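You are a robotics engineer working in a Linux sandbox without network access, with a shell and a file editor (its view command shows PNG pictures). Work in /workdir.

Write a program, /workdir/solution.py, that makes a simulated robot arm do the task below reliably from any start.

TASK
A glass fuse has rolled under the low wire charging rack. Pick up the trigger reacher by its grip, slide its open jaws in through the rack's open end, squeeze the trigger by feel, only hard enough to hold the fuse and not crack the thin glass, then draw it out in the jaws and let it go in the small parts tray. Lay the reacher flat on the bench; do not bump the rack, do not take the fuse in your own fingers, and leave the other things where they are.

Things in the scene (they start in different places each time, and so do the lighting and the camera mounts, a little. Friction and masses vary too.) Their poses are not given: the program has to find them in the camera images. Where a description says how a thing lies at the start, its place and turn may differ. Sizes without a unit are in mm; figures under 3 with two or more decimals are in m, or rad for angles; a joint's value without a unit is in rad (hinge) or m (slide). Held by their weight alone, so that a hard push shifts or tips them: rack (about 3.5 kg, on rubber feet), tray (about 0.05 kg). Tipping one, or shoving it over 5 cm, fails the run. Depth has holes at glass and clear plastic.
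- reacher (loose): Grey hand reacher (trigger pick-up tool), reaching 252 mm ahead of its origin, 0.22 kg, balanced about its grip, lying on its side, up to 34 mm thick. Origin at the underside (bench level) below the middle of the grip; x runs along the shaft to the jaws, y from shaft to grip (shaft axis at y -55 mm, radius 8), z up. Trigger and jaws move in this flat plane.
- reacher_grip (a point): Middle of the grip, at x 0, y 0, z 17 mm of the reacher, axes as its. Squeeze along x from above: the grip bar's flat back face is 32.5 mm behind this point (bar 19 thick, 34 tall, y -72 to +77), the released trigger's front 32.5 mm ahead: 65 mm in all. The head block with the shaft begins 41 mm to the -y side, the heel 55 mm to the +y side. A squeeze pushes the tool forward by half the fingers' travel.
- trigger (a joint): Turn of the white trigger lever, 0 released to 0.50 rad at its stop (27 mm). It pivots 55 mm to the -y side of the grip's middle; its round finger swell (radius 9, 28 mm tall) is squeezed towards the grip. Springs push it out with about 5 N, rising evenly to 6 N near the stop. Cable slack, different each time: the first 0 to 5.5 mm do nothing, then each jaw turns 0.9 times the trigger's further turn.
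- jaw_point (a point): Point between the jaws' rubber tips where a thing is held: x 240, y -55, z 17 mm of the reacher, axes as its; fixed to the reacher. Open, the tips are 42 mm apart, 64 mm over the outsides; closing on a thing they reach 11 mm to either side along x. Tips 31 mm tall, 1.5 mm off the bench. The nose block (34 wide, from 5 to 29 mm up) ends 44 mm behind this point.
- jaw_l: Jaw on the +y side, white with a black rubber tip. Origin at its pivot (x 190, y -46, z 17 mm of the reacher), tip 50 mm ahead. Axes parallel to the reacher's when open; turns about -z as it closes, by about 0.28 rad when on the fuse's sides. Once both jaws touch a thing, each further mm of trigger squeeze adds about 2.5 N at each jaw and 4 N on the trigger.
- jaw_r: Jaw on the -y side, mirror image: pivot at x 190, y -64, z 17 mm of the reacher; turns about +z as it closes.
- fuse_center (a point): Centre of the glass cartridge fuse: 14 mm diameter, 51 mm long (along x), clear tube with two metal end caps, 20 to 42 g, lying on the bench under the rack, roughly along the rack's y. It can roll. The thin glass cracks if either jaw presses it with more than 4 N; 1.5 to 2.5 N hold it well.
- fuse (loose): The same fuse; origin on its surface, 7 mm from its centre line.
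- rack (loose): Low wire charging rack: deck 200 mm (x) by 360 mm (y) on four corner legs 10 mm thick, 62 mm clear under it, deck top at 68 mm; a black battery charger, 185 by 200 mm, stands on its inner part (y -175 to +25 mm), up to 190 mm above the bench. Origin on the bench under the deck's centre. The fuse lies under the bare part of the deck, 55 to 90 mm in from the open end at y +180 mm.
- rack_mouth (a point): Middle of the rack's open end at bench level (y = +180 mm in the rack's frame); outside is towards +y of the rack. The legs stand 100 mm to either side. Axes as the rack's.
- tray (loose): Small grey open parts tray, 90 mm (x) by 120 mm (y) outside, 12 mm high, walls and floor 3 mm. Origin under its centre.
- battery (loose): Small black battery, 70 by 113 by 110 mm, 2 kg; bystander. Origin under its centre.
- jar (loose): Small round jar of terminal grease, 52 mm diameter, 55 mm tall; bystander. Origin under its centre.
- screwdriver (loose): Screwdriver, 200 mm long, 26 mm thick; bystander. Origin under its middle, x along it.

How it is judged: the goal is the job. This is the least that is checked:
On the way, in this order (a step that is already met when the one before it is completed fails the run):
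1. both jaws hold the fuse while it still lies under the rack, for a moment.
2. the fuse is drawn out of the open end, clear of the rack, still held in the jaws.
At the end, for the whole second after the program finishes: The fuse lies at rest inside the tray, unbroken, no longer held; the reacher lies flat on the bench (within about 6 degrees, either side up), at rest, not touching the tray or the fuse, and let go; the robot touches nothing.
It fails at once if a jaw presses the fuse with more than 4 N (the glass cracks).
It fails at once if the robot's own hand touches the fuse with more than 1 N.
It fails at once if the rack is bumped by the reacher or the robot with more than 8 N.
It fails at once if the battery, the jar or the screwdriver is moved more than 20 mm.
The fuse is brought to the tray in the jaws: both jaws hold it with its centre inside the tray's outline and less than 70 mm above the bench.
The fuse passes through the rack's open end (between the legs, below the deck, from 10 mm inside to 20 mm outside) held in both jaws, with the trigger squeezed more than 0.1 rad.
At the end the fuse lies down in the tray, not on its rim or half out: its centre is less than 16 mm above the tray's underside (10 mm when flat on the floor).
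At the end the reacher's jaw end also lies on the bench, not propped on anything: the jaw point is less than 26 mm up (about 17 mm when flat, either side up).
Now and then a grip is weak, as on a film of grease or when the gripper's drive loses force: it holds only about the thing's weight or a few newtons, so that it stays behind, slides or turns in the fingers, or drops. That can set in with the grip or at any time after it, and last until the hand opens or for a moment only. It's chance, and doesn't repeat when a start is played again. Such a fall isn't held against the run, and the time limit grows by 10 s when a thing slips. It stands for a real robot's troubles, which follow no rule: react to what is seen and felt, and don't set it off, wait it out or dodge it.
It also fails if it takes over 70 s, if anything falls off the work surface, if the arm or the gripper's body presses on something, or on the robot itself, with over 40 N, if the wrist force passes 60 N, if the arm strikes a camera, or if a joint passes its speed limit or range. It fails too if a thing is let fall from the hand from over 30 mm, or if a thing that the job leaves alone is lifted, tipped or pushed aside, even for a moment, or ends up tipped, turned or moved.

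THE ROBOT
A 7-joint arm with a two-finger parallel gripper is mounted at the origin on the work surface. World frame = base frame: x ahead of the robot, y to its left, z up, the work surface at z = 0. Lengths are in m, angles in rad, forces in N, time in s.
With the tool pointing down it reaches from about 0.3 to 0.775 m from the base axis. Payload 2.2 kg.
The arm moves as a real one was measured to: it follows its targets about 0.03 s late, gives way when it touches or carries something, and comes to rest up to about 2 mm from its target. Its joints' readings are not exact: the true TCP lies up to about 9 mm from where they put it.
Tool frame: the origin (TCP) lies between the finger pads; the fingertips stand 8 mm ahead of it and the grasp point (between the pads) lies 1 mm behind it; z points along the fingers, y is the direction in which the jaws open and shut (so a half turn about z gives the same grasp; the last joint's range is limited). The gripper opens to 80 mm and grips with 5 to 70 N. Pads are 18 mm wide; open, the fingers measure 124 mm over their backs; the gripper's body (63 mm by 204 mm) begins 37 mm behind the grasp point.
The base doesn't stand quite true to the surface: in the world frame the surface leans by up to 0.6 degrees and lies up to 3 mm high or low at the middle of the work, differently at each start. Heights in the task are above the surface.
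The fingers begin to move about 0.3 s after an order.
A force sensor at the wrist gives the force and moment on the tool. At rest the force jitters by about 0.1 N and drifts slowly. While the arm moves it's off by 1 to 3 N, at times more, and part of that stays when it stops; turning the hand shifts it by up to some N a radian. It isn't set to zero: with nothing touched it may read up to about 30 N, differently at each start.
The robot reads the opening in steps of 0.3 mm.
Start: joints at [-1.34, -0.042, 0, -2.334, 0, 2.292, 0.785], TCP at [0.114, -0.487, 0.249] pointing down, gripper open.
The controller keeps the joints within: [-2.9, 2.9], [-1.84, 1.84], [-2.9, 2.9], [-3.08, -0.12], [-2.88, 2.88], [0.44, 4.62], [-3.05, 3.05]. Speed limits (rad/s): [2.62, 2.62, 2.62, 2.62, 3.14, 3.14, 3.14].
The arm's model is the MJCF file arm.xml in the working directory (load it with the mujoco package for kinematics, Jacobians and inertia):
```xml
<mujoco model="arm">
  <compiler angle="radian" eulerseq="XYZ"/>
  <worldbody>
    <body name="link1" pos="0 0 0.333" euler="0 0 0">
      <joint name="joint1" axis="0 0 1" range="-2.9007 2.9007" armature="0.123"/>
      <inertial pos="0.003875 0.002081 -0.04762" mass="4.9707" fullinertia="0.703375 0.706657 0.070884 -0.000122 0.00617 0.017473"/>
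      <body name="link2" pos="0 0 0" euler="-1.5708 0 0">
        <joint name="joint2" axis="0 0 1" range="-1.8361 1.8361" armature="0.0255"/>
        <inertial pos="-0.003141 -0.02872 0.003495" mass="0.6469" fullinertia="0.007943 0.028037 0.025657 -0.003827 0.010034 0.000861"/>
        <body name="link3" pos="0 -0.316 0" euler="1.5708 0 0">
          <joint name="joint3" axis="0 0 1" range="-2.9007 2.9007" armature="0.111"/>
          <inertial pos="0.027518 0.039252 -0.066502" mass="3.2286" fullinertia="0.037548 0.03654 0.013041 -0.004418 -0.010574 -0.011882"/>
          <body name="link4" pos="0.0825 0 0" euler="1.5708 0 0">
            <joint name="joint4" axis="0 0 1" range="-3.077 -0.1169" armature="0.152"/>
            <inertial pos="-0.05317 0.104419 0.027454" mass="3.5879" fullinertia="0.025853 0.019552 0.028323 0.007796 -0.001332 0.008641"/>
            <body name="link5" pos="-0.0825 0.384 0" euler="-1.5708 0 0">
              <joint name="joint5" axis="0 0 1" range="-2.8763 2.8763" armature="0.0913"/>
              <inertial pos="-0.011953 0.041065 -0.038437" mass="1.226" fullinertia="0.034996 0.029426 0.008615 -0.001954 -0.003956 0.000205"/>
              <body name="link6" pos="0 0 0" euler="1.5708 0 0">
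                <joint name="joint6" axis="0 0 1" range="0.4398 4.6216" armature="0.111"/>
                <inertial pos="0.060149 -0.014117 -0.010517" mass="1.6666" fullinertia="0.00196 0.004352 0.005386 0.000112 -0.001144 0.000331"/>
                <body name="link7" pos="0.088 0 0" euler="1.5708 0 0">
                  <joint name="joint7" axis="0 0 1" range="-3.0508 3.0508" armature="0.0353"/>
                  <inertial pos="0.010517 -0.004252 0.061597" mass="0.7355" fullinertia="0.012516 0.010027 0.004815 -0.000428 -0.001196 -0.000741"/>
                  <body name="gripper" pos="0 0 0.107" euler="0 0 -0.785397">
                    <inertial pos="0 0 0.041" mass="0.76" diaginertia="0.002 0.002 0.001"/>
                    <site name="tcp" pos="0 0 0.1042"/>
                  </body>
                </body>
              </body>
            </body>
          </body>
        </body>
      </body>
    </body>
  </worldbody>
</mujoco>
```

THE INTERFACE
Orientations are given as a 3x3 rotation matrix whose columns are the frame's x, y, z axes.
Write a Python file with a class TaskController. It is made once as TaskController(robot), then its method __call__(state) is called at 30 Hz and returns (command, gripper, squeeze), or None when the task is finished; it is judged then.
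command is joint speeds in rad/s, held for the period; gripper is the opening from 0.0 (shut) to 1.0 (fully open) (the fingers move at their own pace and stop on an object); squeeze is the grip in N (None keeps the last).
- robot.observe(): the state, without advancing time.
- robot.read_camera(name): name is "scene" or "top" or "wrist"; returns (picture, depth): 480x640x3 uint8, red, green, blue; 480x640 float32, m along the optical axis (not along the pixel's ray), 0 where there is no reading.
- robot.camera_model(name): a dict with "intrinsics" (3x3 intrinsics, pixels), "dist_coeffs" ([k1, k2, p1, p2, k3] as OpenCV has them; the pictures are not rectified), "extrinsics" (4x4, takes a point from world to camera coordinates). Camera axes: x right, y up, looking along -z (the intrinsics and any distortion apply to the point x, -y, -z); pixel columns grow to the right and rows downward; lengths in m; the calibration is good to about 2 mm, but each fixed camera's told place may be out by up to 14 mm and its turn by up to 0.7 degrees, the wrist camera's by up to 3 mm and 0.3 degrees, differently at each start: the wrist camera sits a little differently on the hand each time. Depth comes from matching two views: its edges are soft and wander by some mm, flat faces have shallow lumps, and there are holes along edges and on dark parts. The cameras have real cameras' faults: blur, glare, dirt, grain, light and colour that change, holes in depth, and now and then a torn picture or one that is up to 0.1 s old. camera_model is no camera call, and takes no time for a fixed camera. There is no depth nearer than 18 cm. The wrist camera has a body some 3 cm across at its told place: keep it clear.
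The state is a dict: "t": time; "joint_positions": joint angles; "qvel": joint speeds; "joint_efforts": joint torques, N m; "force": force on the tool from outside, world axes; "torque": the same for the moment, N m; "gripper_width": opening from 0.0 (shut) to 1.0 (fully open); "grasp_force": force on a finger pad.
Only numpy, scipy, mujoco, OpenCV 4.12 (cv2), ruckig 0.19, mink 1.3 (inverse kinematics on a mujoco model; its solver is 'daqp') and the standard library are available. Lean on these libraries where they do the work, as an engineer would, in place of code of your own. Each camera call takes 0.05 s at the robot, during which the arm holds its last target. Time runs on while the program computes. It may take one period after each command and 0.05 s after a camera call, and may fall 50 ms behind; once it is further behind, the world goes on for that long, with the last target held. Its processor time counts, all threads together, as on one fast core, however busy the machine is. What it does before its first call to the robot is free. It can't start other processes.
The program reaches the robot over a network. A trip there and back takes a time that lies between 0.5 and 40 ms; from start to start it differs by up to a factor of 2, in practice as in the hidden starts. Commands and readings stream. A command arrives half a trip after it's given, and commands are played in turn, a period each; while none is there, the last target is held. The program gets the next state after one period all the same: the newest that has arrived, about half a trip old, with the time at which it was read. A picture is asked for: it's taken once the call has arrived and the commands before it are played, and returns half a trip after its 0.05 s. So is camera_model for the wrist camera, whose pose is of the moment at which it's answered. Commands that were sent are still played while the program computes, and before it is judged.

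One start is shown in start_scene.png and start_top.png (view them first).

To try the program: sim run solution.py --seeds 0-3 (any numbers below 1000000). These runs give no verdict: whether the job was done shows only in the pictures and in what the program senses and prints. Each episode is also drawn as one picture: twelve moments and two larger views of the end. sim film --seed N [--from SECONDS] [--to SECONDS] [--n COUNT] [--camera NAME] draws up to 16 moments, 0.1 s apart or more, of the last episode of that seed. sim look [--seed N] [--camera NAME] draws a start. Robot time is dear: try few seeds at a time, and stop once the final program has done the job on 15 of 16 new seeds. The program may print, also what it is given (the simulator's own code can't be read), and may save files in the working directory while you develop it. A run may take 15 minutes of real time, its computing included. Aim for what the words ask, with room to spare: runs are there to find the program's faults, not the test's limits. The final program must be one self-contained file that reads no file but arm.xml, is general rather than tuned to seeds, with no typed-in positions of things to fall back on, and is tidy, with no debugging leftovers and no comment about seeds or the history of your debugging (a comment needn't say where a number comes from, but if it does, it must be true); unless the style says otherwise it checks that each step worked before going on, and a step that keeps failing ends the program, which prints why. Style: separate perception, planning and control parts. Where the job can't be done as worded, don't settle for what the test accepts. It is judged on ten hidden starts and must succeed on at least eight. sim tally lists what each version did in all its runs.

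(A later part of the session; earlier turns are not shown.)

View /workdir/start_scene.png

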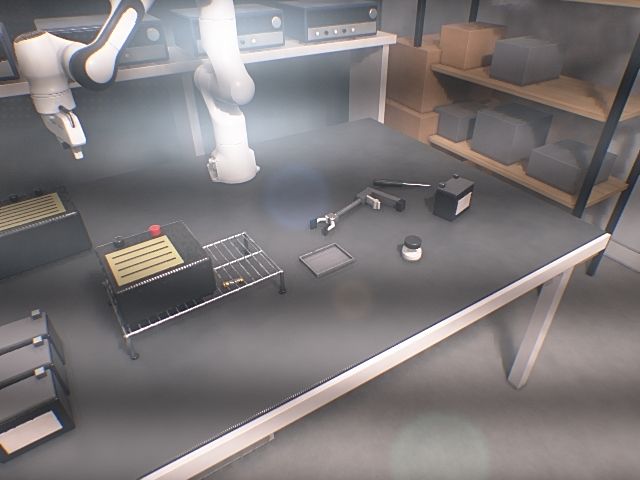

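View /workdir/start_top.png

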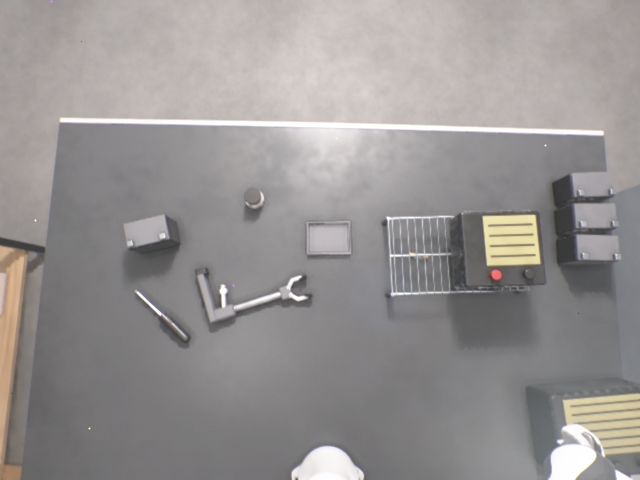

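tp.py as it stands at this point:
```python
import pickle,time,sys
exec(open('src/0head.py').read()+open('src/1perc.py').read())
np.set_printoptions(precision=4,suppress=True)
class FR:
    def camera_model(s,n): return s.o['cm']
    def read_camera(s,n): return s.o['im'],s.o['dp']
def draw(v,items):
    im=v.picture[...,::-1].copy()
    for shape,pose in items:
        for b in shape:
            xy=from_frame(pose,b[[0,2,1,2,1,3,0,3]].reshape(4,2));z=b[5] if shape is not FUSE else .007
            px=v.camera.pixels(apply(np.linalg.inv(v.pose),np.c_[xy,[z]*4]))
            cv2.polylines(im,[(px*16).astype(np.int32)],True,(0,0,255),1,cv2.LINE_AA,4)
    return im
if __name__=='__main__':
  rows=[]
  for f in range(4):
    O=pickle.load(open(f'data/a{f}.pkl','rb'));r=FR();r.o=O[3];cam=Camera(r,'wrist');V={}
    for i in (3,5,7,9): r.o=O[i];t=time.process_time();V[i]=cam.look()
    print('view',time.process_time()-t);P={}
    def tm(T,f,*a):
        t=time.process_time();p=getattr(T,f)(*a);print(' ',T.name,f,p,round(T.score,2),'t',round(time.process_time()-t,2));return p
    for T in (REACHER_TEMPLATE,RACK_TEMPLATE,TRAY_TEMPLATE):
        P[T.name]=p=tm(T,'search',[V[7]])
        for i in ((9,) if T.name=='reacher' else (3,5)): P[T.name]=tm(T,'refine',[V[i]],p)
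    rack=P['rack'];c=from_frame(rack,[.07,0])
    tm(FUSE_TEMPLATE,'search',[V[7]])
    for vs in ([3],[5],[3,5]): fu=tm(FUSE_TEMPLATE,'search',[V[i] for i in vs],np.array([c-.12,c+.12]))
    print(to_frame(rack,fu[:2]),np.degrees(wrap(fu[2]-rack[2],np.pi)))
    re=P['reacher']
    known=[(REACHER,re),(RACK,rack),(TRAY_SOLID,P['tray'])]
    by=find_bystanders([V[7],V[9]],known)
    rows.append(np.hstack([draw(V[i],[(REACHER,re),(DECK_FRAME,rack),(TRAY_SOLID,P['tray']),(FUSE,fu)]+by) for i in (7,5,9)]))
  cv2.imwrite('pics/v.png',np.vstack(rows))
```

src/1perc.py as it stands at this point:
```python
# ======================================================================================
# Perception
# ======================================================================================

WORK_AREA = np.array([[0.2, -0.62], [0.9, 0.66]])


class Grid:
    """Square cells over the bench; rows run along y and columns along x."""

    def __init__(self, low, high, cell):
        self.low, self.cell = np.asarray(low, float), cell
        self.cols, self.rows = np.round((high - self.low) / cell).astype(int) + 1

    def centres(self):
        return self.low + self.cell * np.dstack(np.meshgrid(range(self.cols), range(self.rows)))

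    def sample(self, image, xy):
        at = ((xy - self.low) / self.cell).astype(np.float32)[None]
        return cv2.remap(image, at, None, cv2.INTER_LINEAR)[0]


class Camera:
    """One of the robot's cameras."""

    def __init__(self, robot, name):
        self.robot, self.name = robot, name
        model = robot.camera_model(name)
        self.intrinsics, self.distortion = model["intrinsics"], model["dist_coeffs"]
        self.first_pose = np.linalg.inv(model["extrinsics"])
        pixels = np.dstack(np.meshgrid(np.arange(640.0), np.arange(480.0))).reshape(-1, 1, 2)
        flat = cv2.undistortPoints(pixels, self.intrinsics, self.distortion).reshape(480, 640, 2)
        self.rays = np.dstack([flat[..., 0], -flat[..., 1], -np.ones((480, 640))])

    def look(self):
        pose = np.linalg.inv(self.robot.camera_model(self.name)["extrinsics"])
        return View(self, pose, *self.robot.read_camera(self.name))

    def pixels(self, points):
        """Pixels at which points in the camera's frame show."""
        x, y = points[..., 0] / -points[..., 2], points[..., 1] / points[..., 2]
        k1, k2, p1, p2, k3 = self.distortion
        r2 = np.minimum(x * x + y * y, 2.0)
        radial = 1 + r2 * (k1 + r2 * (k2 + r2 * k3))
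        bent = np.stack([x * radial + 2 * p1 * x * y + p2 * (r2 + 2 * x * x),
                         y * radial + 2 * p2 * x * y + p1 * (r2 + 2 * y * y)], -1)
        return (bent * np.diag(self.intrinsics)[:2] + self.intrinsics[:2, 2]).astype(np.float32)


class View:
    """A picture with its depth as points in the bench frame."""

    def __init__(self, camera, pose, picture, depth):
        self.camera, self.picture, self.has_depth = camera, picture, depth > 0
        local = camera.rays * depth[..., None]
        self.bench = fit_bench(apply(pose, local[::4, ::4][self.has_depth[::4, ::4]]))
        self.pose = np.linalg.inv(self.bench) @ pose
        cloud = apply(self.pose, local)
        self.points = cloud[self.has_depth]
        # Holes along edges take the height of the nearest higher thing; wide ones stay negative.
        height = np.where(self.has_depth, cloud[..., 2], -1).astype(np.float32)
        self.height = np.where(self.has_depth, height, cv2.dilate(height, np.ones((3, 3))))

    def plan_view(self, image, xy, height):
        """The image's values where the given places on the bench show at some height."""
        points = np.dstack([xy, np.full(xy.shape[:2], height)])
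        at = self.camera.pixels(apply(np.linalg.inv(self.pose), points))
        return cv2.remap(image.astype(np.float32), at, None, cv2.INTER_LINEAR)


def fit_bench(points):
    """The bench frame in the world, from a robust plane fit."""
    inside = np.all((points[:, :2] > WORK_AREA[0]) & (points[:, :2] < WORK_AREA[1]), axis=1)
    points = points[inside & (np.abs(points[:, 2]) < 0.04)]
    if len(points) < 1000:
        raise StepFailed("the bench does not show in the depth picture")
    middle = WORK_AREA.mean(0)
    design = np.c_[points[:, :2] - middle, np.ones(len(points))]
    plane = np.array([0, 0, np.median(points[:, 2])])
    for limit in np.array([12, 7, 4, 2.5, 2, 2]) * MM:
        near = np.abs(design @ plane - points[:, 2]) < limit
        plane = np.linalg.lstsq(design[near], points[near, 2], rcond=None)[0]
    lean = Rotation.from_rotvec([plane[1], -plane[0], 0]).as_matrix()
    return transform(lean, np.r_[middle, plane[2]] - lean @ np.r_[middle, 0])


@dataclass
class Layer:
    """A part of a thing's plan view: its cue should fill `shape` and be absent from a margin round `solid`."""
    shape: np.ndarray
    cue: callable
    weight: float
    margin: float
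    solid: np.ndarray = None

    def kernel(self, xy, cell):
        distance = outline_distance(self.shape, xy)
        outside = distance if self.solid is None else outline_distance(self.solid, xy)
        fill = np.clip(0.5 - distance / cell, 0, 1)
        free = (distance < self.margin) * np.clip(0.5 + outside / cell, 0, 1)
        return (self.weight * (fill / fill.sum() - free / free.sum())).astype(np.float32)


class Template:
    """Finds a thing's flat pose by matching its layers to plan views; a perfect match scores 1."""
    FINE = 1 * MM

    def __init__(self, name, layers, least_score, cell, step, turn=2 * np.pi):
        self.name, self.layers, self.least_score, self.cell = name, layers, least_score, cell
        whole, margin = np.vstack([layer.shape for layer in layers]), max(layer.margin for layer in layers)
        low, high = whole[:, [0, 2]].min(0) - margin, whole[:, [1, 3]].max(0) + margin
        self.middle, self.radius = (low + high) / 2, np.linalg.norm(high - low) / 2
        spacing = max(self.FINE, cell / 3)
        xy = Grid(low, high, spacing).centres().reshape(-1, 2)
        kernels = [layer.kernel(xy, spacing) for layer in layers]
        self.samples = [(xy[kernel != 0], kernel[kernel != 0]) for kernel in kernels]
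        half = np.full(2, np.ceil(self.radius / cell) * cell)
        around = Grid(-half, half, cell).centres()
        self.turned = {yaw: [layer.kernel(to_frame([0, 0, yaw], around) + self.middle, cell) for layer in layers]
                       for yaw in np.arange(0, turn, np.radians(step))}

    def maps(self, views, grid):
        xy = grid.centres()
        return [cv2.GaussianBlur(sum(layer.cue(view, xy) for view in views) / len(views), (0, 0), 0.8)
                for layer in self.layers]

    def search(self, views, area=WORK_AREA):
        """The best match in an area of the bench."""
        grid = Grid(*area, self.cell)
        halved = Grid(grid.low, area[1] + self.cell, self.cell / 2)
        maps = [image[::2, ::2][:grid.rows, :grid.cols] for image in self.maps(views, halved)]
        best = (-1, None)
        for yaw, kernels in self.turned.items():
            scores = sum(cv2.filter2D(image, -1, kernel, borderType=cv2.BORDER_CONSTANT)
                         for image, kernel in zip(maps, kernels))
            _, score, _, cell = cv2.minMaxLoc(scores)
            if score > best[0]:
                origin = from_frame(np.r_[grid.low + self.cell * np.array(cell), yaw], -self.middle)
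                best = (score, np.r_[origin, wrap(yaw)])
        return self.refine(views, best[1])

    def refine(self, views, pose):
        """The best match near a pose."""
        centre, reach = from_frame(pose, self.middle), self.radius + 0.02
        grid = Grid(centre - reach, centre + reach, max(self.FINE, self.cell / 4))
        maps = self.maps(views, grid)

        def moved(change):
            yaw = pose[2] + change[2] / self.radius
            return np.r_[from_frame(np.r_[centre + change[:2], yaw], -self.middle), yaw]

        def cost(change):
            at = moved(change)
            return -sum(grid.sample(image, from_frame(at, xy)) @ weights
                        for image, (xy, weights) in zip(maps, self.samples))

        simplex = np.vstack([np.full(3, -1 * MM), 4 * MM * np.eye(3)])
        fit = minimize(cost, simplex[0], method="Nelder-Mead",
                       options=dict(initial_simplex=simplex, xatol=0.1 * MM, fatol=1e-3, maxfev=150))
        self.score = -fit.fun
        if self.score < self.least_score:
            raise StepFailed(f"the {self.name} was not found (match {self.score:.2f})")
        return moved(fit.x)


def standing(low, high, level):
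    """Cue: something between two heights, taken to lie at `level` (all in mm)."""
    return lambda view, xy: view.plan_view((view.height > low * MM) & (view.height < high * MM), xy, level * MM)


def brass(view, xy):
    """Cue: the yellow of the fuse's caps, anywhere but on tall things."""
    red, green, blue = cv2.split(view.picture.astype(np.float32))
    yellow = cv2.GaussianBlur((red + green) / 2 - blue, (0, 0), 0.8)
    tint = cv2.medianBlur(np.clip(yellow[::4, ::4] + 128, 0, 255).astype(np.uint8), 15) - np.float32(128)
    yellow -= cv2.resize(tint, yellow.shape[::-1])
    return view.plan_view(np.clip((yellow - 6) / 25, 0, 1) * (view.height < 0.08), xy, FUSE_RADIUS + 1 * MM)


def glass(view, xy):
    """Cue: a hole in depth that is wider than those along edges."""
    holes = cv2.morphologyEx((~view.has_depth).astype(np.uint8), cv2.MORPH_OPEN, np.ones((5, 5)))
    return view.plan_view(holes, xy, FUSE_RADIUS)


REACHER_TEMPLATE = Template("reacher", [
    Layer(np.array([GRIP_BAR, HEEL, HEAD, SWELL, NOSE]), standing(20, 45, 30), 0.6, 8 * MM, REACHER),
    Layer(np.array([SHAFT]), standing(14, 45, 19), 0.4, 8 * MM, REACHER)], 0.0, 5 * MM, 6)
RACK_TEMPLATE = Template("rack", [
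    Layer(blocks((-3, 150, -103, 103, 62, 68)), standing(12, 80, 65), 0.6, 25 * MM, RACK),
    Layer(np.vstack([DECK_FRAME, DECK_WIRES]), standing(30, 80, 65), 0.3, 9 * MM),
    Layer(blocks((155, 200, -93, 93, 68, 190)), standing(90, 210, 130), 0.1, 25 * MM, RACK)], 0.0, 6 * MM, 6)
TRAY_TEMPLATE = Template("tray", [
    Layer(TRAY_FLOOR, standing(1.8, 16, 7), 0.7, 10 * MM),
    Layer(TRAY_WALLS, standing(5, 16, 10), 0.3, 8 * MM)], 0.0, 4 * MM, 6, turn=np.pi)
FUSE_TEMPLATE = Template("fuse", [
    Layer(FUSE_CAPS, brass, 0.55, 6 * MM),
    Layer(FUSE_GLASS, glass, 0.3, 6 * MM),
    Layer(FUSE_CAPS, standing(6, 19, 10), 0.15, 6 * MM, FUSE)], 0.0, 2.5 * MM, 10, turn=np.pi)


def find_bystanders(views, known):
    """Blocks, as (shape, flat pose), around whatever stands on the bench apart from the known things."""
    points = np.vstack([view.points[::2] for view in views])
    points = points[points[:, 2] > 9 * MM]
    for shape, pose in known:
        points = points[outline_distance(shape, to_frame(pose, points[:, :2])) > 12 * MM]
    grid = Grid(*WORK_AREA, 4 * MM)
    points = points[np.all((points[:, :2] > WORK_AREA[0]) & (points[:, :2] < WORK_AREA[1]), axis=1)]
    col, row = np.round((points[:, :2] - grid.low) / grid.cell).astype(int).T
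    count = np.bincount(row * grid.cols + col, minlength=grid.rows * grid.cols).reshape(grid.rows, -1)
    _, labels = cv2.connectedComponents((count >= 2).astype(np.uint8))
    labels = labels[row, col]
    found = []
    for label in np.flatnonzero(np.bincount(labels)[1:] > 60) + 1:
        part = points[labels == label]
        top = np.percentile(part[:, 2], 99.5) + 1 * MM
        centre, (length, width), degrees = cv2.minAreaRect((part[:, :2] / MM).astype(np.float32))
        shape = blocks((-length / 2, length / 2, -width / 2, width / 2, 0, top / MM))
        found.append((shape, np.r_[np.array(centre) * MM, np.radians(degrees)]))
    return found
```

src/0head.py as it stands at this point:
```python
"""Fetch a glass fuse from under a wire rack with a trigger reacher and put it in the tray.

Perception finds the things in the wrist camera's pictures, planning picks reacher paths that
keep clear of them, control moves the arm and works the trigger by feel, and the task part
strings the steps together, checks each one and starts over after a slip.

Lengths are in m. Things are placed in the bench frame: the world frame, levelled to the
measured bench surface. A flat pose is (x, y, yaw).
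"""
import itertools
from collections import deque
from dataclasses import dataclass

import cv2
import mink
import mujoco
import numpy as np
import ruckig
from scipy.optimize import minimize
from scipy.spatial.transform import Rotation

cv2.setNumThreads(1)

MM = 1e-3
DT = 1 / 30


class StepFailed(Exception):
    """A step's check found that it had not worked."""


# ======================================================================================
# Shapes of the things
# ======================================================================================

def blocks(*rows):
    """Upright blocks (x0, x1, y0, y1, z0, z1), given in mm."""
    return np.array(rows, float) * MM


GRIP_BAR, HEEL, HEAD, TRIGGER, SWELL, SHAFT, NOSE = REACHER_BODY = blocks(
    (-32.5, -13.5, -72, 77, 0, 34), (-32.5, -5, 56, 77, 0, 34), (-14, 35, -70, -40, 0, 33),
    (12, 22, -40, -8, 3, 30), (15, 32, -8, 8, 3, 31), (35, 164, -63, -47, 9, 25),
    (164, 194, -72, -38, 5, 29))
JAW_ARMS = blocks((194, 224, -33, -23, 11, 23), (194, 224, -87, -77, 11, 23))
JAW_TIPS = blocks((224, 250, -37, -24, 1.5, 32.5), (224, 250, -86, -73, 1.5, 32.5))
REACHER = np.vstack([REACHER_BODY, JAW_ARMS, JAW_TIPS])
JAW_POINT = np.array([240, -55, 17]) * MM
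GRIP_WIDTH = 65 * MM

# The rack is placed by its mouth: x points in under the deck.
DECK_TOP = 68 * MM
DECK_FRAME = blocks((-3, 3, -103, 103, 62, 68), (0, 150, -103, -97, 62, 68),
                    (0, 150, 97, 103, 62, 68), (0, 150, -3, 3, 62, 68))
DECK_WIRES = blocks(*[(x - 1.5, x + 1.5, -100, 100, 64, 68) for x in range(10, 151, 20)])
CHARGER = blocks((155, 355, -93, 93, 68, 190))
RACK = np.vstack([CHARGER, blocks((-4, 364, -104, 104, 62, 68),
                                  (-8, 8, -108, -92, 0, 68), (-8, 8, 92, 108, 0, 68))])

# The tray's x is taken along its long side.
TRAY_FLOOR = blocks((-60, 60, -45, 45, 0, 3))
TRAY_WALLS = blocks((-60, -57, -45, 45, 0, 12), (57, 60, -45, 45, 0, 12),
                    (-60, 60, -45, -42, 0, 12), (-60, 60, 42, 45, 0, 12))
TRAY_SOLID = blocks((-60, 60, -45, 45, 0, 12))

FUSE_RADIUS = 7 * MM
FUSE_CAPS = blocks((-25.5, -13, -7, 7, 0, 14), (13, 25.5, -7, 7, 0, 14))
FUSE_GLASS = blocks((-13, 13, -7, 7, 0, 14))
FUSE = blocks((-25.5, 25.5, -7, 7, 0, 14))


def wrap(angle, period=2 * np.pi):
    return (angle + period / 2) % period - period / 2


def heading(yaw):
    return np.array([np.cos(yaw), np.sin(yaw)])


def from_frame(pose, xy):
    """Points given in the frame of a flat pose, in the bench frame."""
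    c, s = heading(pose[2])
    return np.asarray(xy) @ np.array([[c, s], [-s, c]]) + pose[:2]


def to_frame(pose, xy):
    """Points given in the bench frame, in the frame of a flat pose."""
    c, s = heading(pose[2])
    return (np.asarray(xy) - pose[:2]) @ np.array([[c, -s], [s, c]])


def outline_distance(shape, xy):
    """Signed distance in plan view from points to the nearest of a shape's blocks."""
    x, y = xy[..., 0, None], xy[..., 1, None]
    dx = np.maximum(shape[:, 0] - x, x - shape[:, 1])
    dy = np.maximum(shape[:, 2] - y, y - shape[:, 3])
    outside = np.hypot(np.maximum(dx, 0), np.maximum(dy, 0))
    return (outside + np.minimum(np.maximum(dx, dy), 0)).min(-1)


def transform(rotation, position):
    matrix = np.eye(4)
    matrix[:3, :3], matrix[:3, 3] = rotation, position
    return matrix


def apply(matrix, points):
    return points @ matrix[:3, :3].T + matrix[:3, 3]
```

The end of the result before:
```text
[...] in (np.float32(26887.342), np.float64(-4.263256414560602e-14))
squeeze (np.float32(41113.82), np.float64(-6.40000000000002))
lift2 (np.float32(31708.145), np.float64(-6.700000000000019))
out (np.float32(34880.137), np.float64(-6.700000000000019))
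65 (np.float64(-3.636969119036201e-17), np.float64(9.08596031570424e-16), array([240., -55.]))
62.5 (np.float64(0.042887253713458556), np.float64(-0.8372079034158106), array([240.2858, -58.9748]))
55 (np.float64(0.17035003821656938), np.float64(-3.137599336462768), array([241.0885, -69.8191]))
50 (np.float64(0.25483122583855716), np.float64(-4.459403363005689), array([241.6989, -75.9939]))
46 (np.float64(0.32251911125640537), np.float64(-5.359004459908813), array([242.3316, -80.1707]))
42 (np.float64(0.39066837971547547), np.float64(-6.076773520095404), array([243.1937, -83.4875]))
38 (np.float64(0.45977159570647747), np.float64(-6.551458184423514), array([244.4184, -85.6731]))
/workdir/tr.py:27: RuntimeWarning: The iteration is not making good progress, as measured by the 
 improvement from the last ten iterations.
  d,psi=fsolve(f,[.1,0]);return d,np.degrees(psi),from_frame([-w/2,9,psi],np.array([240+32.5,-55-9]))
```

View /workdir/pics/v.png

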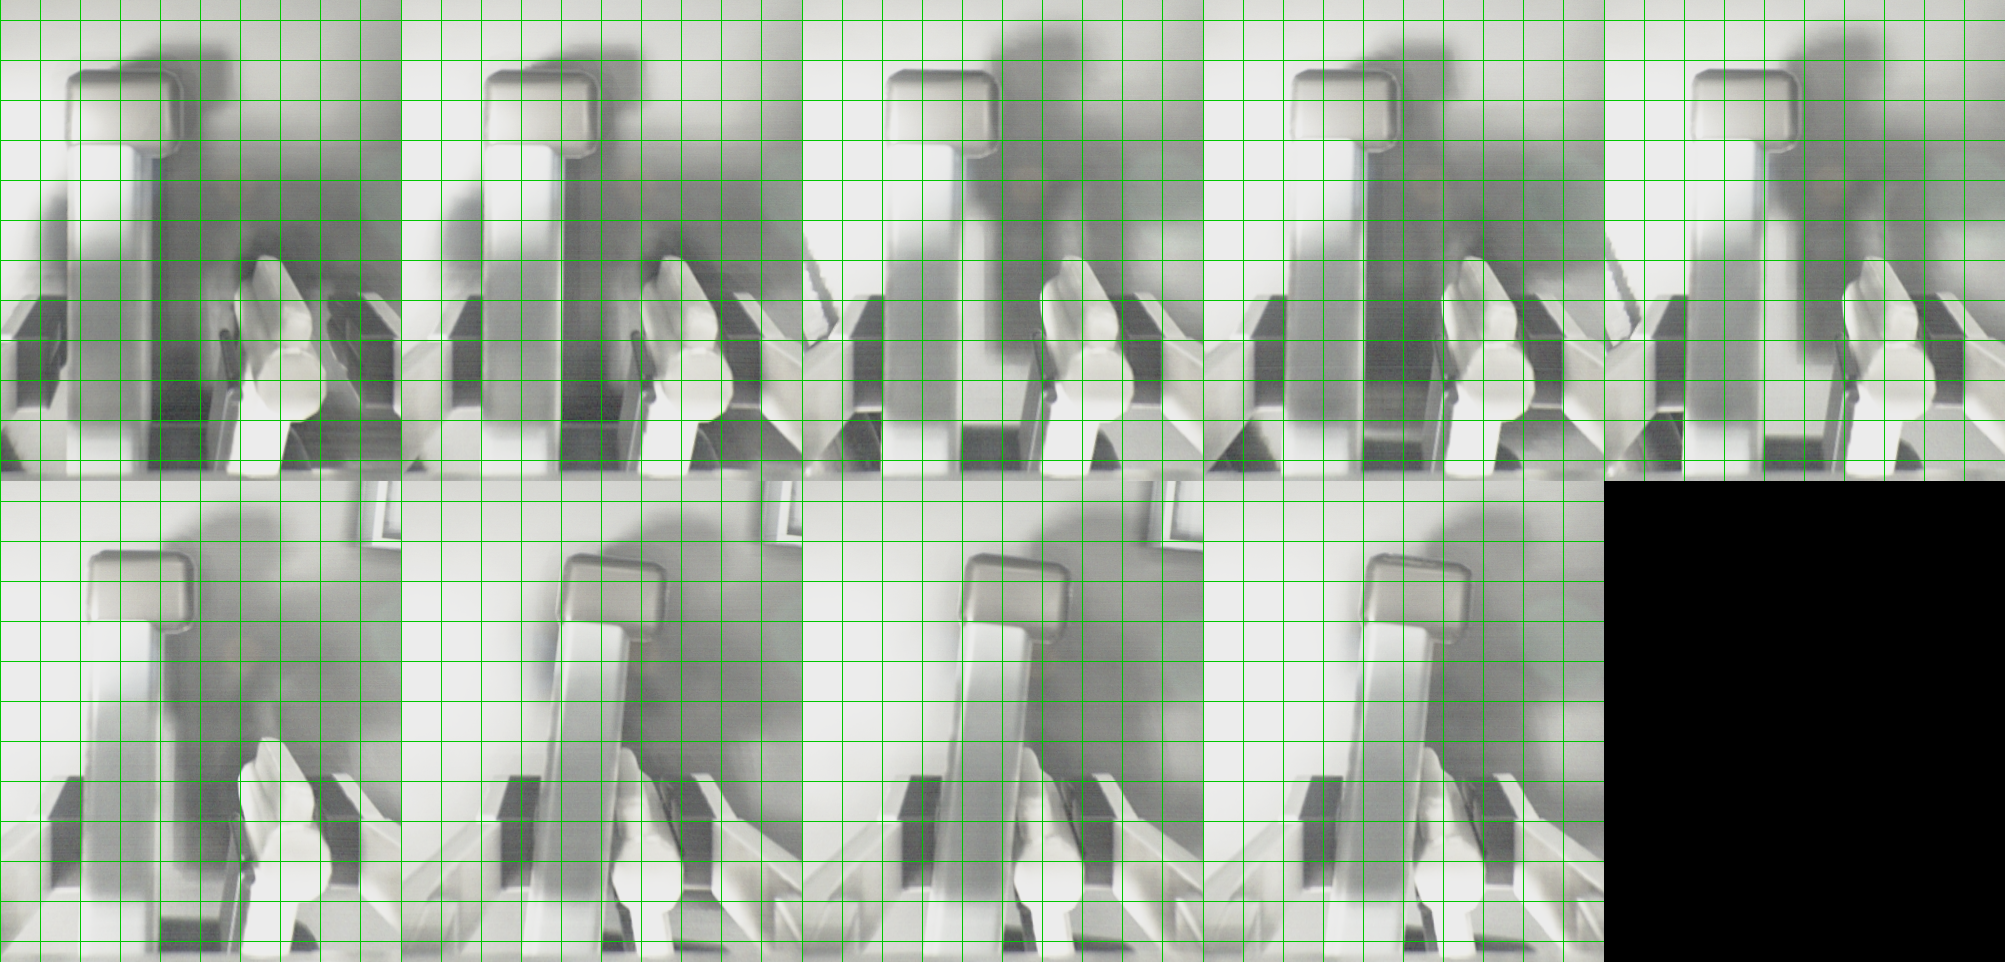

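```bash
cd /workdir; python - <<'E'
s=open('src/1perc.py').read()
s+='''class GripTracker:
    """Follows the reacher in the hand by the edges of its grip bar and heel in the wrist picture.

    Poses are of the reacher in the camera's frame. Turns about the grip bar's own length do
    not show, and the pads resist them best, so they are left out.
    """

    def __init__(self, camera, picture, pose):
        self.camera = camera
        xy = Grid([-0.036, 0.024], np.array([-0.002, 0.080]), 0.5 * MM).centres().reshape(-1, 2)
        xy = xy[outline_distance(np.array([GRIP_BAR, HEEL]), xy) < 1.5 * MM]
        self.points = np.c_[xy, np.full(len(xy), GRIP_BAR[5])]
        self.looks = [self.sample(edges, pose) for edges in self.edges(picture)]

    @staticmethod
    def edges(picture):
        """Edge directions, the same whichever side is the brighter, from coarse to fine."""
        grey = cv2.GaussianBlur(picture.mean(2, dtype=np.float32), (0, 0), 1.5)
        dx, dy = cv2.Sobel(grey, -1, 1, 0), cv2.Sobel(grey, -1, 0, 1)
        doubled = np.dstack([dx * dx - dy * dy, 2 * dx * dy]) / (dx * dx + dy * dy + 200)[..., None]
        return [cv2.GaussianBlur(doubled, (0, 0), blur) for blur in (5, 1.2)]

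    def sample(self, edges, pose):
        at = self.camera.pixels(apply(pose, self.points))
        values = cv2.remap(edges, at[None], None, cv2.INTER_LINEAR)[0]
        values = (values - values.mean(0)).ravel()
        return values / (np.linalg.norm(values) + 1e-6)

    def locate(self, picture, expected):
        """How the reacher has moved from the expected pose (in its own frame), and the match."""
        def shift(change):
            turn = Rotation.from_rotvec(np.array([change[2], 0, change[3]]) / 0.06)
            return transform(turn.as_matrix(), [change[0], change[1], 0])

        change = np.zeros(4)
        for look, edges, size in zip(self.looks, self.edges(picture), (2 * MM, 0.6 * MM)):
            simplex = change + np.vstack([np.zeros(4), size * np.eye(4)])
            fit = minimize(lambda c: -look @ self.sample(edges, expected @ shift(c)), change, method="Nelder-Mead",
                           options=dict(initial_simplex=simplex, xatol=0.05 * MM, fatol=1e-3, maxfev=120))
            change = fit.x
        return shift(change), -fit.fun


'''
s=s.replace('''        self.points = cloud[self.has_depth]
''','')
s=s.replace('''        self.height = np.where(self.has_depth, height, cv2.dilate(height, np.ones((3, 3))))
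''','''        self.height = np.where(self.has_depth, height, cv2.dilate(height, np.ones((3, 3))))
        # Points on soft edges hang in the air behind a thing.
        smooth = cv2.morphologyEx(self.height, cv2.MORPH_GRADIENT, np.ones((3, 3))) < 10 * MM
        self.points = cloud[self.has_depth & smooth]
''')
open('src/1perc.py','w').write(s)
E
cat > tr.py <<'E'
from tp import *
from scipy.optimize import fsolve
L,P=pickle.load(open(sys.argv[1],'rb'))[:2];W=[p for p in P if p['name']=='wrist'];r=FR();r.o=W[0];cam=Camera(r,'wrist')
mount=np.array([[-0.0002,0.9375,0.3481,0.0762],[1.,0.0002,0.0001,-0.0058],[0.,0.3481,-0.9375,-0.085],[0,0,0,1]])
DOWN=np.array([[0,1,0],[1,0,0],[0,0,-1.]])
H=transform(DOWN,[0,.001,.021]);C=np.linalg.inv(H@mount)
def model(w):
    piv=np.array([10.,-55]);s0=np.array([23.5,0])
    def f(v):
        d,psi=v;s=from_frame([*piv,d],s0-piv);c=from_frame([-w/2,9,psi],s-[-32.5,9])
        return c[0]+9-w/2,c[1]+9*(d+psi)
    d,psi=fsolve(f,[.1,0]);return transform(Rotation.from_euler('z',psi).as_matrix(),np.r_[from_frame([-w/2,9,psi],np.array([32.5,-9]))*MM,0])
tk=GripTracker(cam,W[3]['im'],C)
for p,w in zip(W[4:],[62.5]*5+[38.2]*3):
    t=time.process_time();D,sc=tk.locate(p['im'],C@model(w));print(p['tag'],D[:3,3]*1000,np.degrees(Rotation.from_matrix(D[:3,:3]).as_rotvec()),(apply(D,JAW_POINT)-JAW_POINT)*1000,sc,time.process_time()-t)
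E
python tr.py data/e4.pkl;  OMP_NUM_THREADS=1 python tp.py >/dev/null
```

View /workdir/pics/v.png

```text
close [2.3164 0.2292 0.    ] [0.0294 0.     0.2029] [ 2.5097  1.0708 -0.0281] 0.9243699908256531 0.05779137999999984
lift [ 2.2173 -0.128   0.    ] [-0.6479  0.      0.0652] [2.2796 0.341  0.6193] 0.8371861577033997 0.06370468000000007
touch [ 2.5432 -1.819   0.    ] [-4.7277  0.      0.6848] [3.1743 2.6385 4.3569] 0.8599667549133301 0.06783525000000012
up [ 2.466  -1.6424  0.    ] [-4.3818  0.      0.6451] [3.0621 2.5201 4.0491] 0.8446247577667236 0.0693028
in [ 2.7024 -1.6883  0.    ] [-4.7852  0.      0.9651] [3.5817 3.9668 4.36  ] 0.7824192047119141 0.08447920000000009
squeeze [ 7.7008 -1.0438  0.    ] [-6.4734  0.      3.3966] [10.4744 15.5079  5.2862] 0.5940830707550049 0.08676119999999998
lift2 [ 7.5785 -0.4034  0.    ] [-4.9351  0.      3.1403] [10.1875 14.4758  4.1001] 0.6033467054367065 0.07810615999999992
out [ 7.9011 -0.3211  0.    ] [-4.9262  0.      3.3282] [10.6432 15.3497  4.0588] 0.5872222185134888 0.08085414000000002
```

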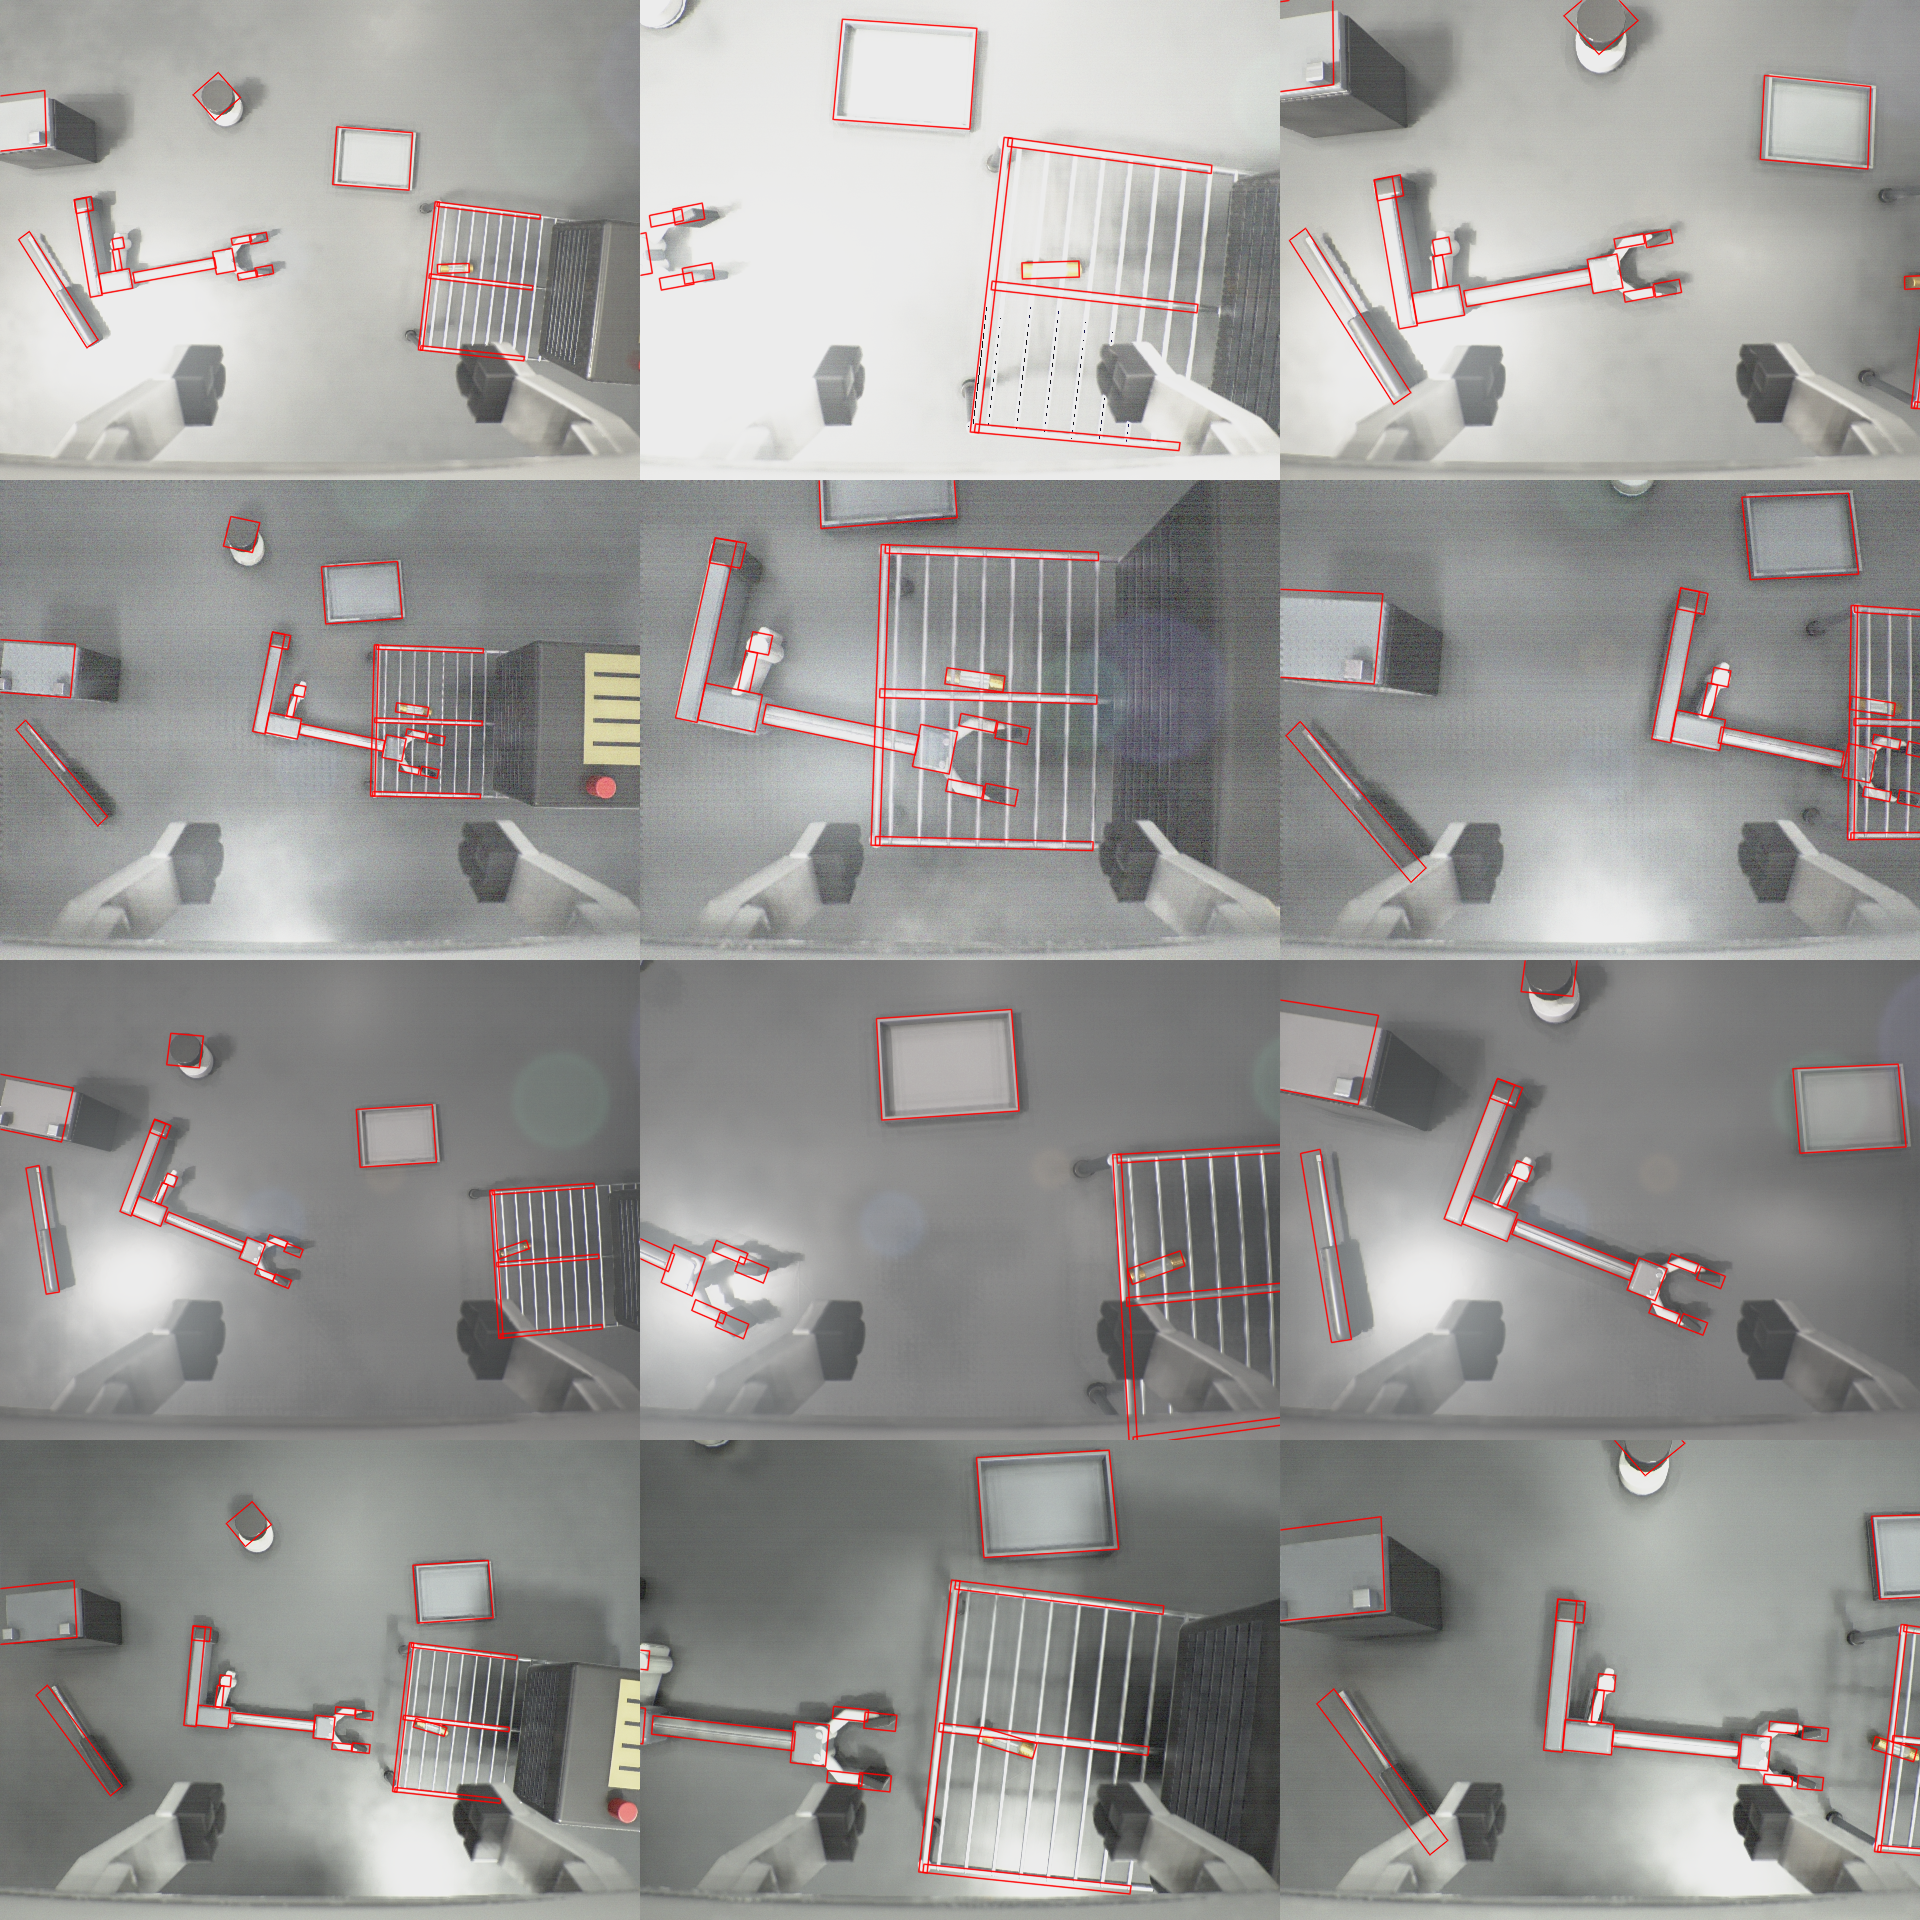

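```bash
cd /workdir; python - <<'E'
s=open('src/1perc.py').read()
s=s.replace('''            turn = Rotation.from_rotvec(np.array([change[2], 0, change[3]]) / 0.06)
            return transform(turn.as_matrix(), [change[0], change[1], 0])

        change = np.zeros(4)''','''            turn = Rotation.from_rotvec(np.array([change[1], 0, change[2]]) / 0.06).as_matrix()
            return transform(turn, PAD_EDGE - turn @ PAD_EDGE + [0, change[0], 0])

        change = np.zeros(3)''').replace('np.vstack([np.zeros(4), size * np.eye(4)])','np.vstack([np.zeros(3), size * np.eye(3)])')
s=s.replace("Grid([-0.036, 0.024], np.array([-0.002, 0.080]), 0.5 * MM)","Grid([-0.038, 0.024], np.array([0.0, 0.082]), 0.6 * MM)").replace("xy) < 1.5 * MM]","xy) < 4 * MM]")
open('src/1perc.py','w').write(s)
s=open('src/0head.py').read()
s=s.replace("GRIP_WIDTH = 65 * MM\n","GRIP_WIDTH = 65 * MM\nGRASP_POINT = np.array([0, 1, 21]) * MM  # where the TCP goes\nPAD_EDGE = np.array([-32.5, 10, 21]) * MM  # where the rear pad's edge then meets the grip bar\n")
open('src/0head.py','w').write(s)
s=open('tr.py').read()
s=s.replace("tk=GripTracker(cam,W[3]['im'],C)","tk=GripTracker(cam,W[4]['im'],C@model(62.5))")
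open('tr.py','w').write(s)
E
python tr.py data/e4.pkl
```

```text
close [0. 0. 0.] [0. 0. 0.] [0. 0. 0.] 1.0 0.044785510000000084
lift [-0.0031 -0.2199  0.093 ] [-0.5273  0.     -0.0174] [-0.0197 -0.1339  0.5987] 0.8121481537818909 0.05405510999999996
touch [ 0.0459 -2.4525  1.0235] [-5.3793  0.      0.2411] [0.2715 0.3924 6.0574] 0.8420441746711731 0.05353398000000009
up [ 0.0602 -2.125   0.9236] [-4.9021  0.      0.3193] [0.3586 0.8658 5.5041] 0.7984899282455444 0.05578331999999997
in [ 0.0746 -2.217   0.959 ] [-5.085   0.      0.3954] [0.4427 1.1615 5.6934] 0.7471700310707092 0.05547172000000011
squeeze [-0.3007 -3.5331  1.6021] [-7.7764  0.     -1.4594] [-1.7456 -6.8033  9.3011] 0.5252553820610046 0.0651815899999999
lift2 [-0.3458 -2.7616  1.161 ] [-5.7715  0.     -1.7191] [-2.0753 -7.9366  6.9672] 0.5432199239730835 0.053108350000000026
out [-0.3574 -2.8837  1.1722] [-5.8157  0.     -1.773 ] [-2.1442 -8.2647  7.0335] 0.5331557393074036 0.05316436000000002
```

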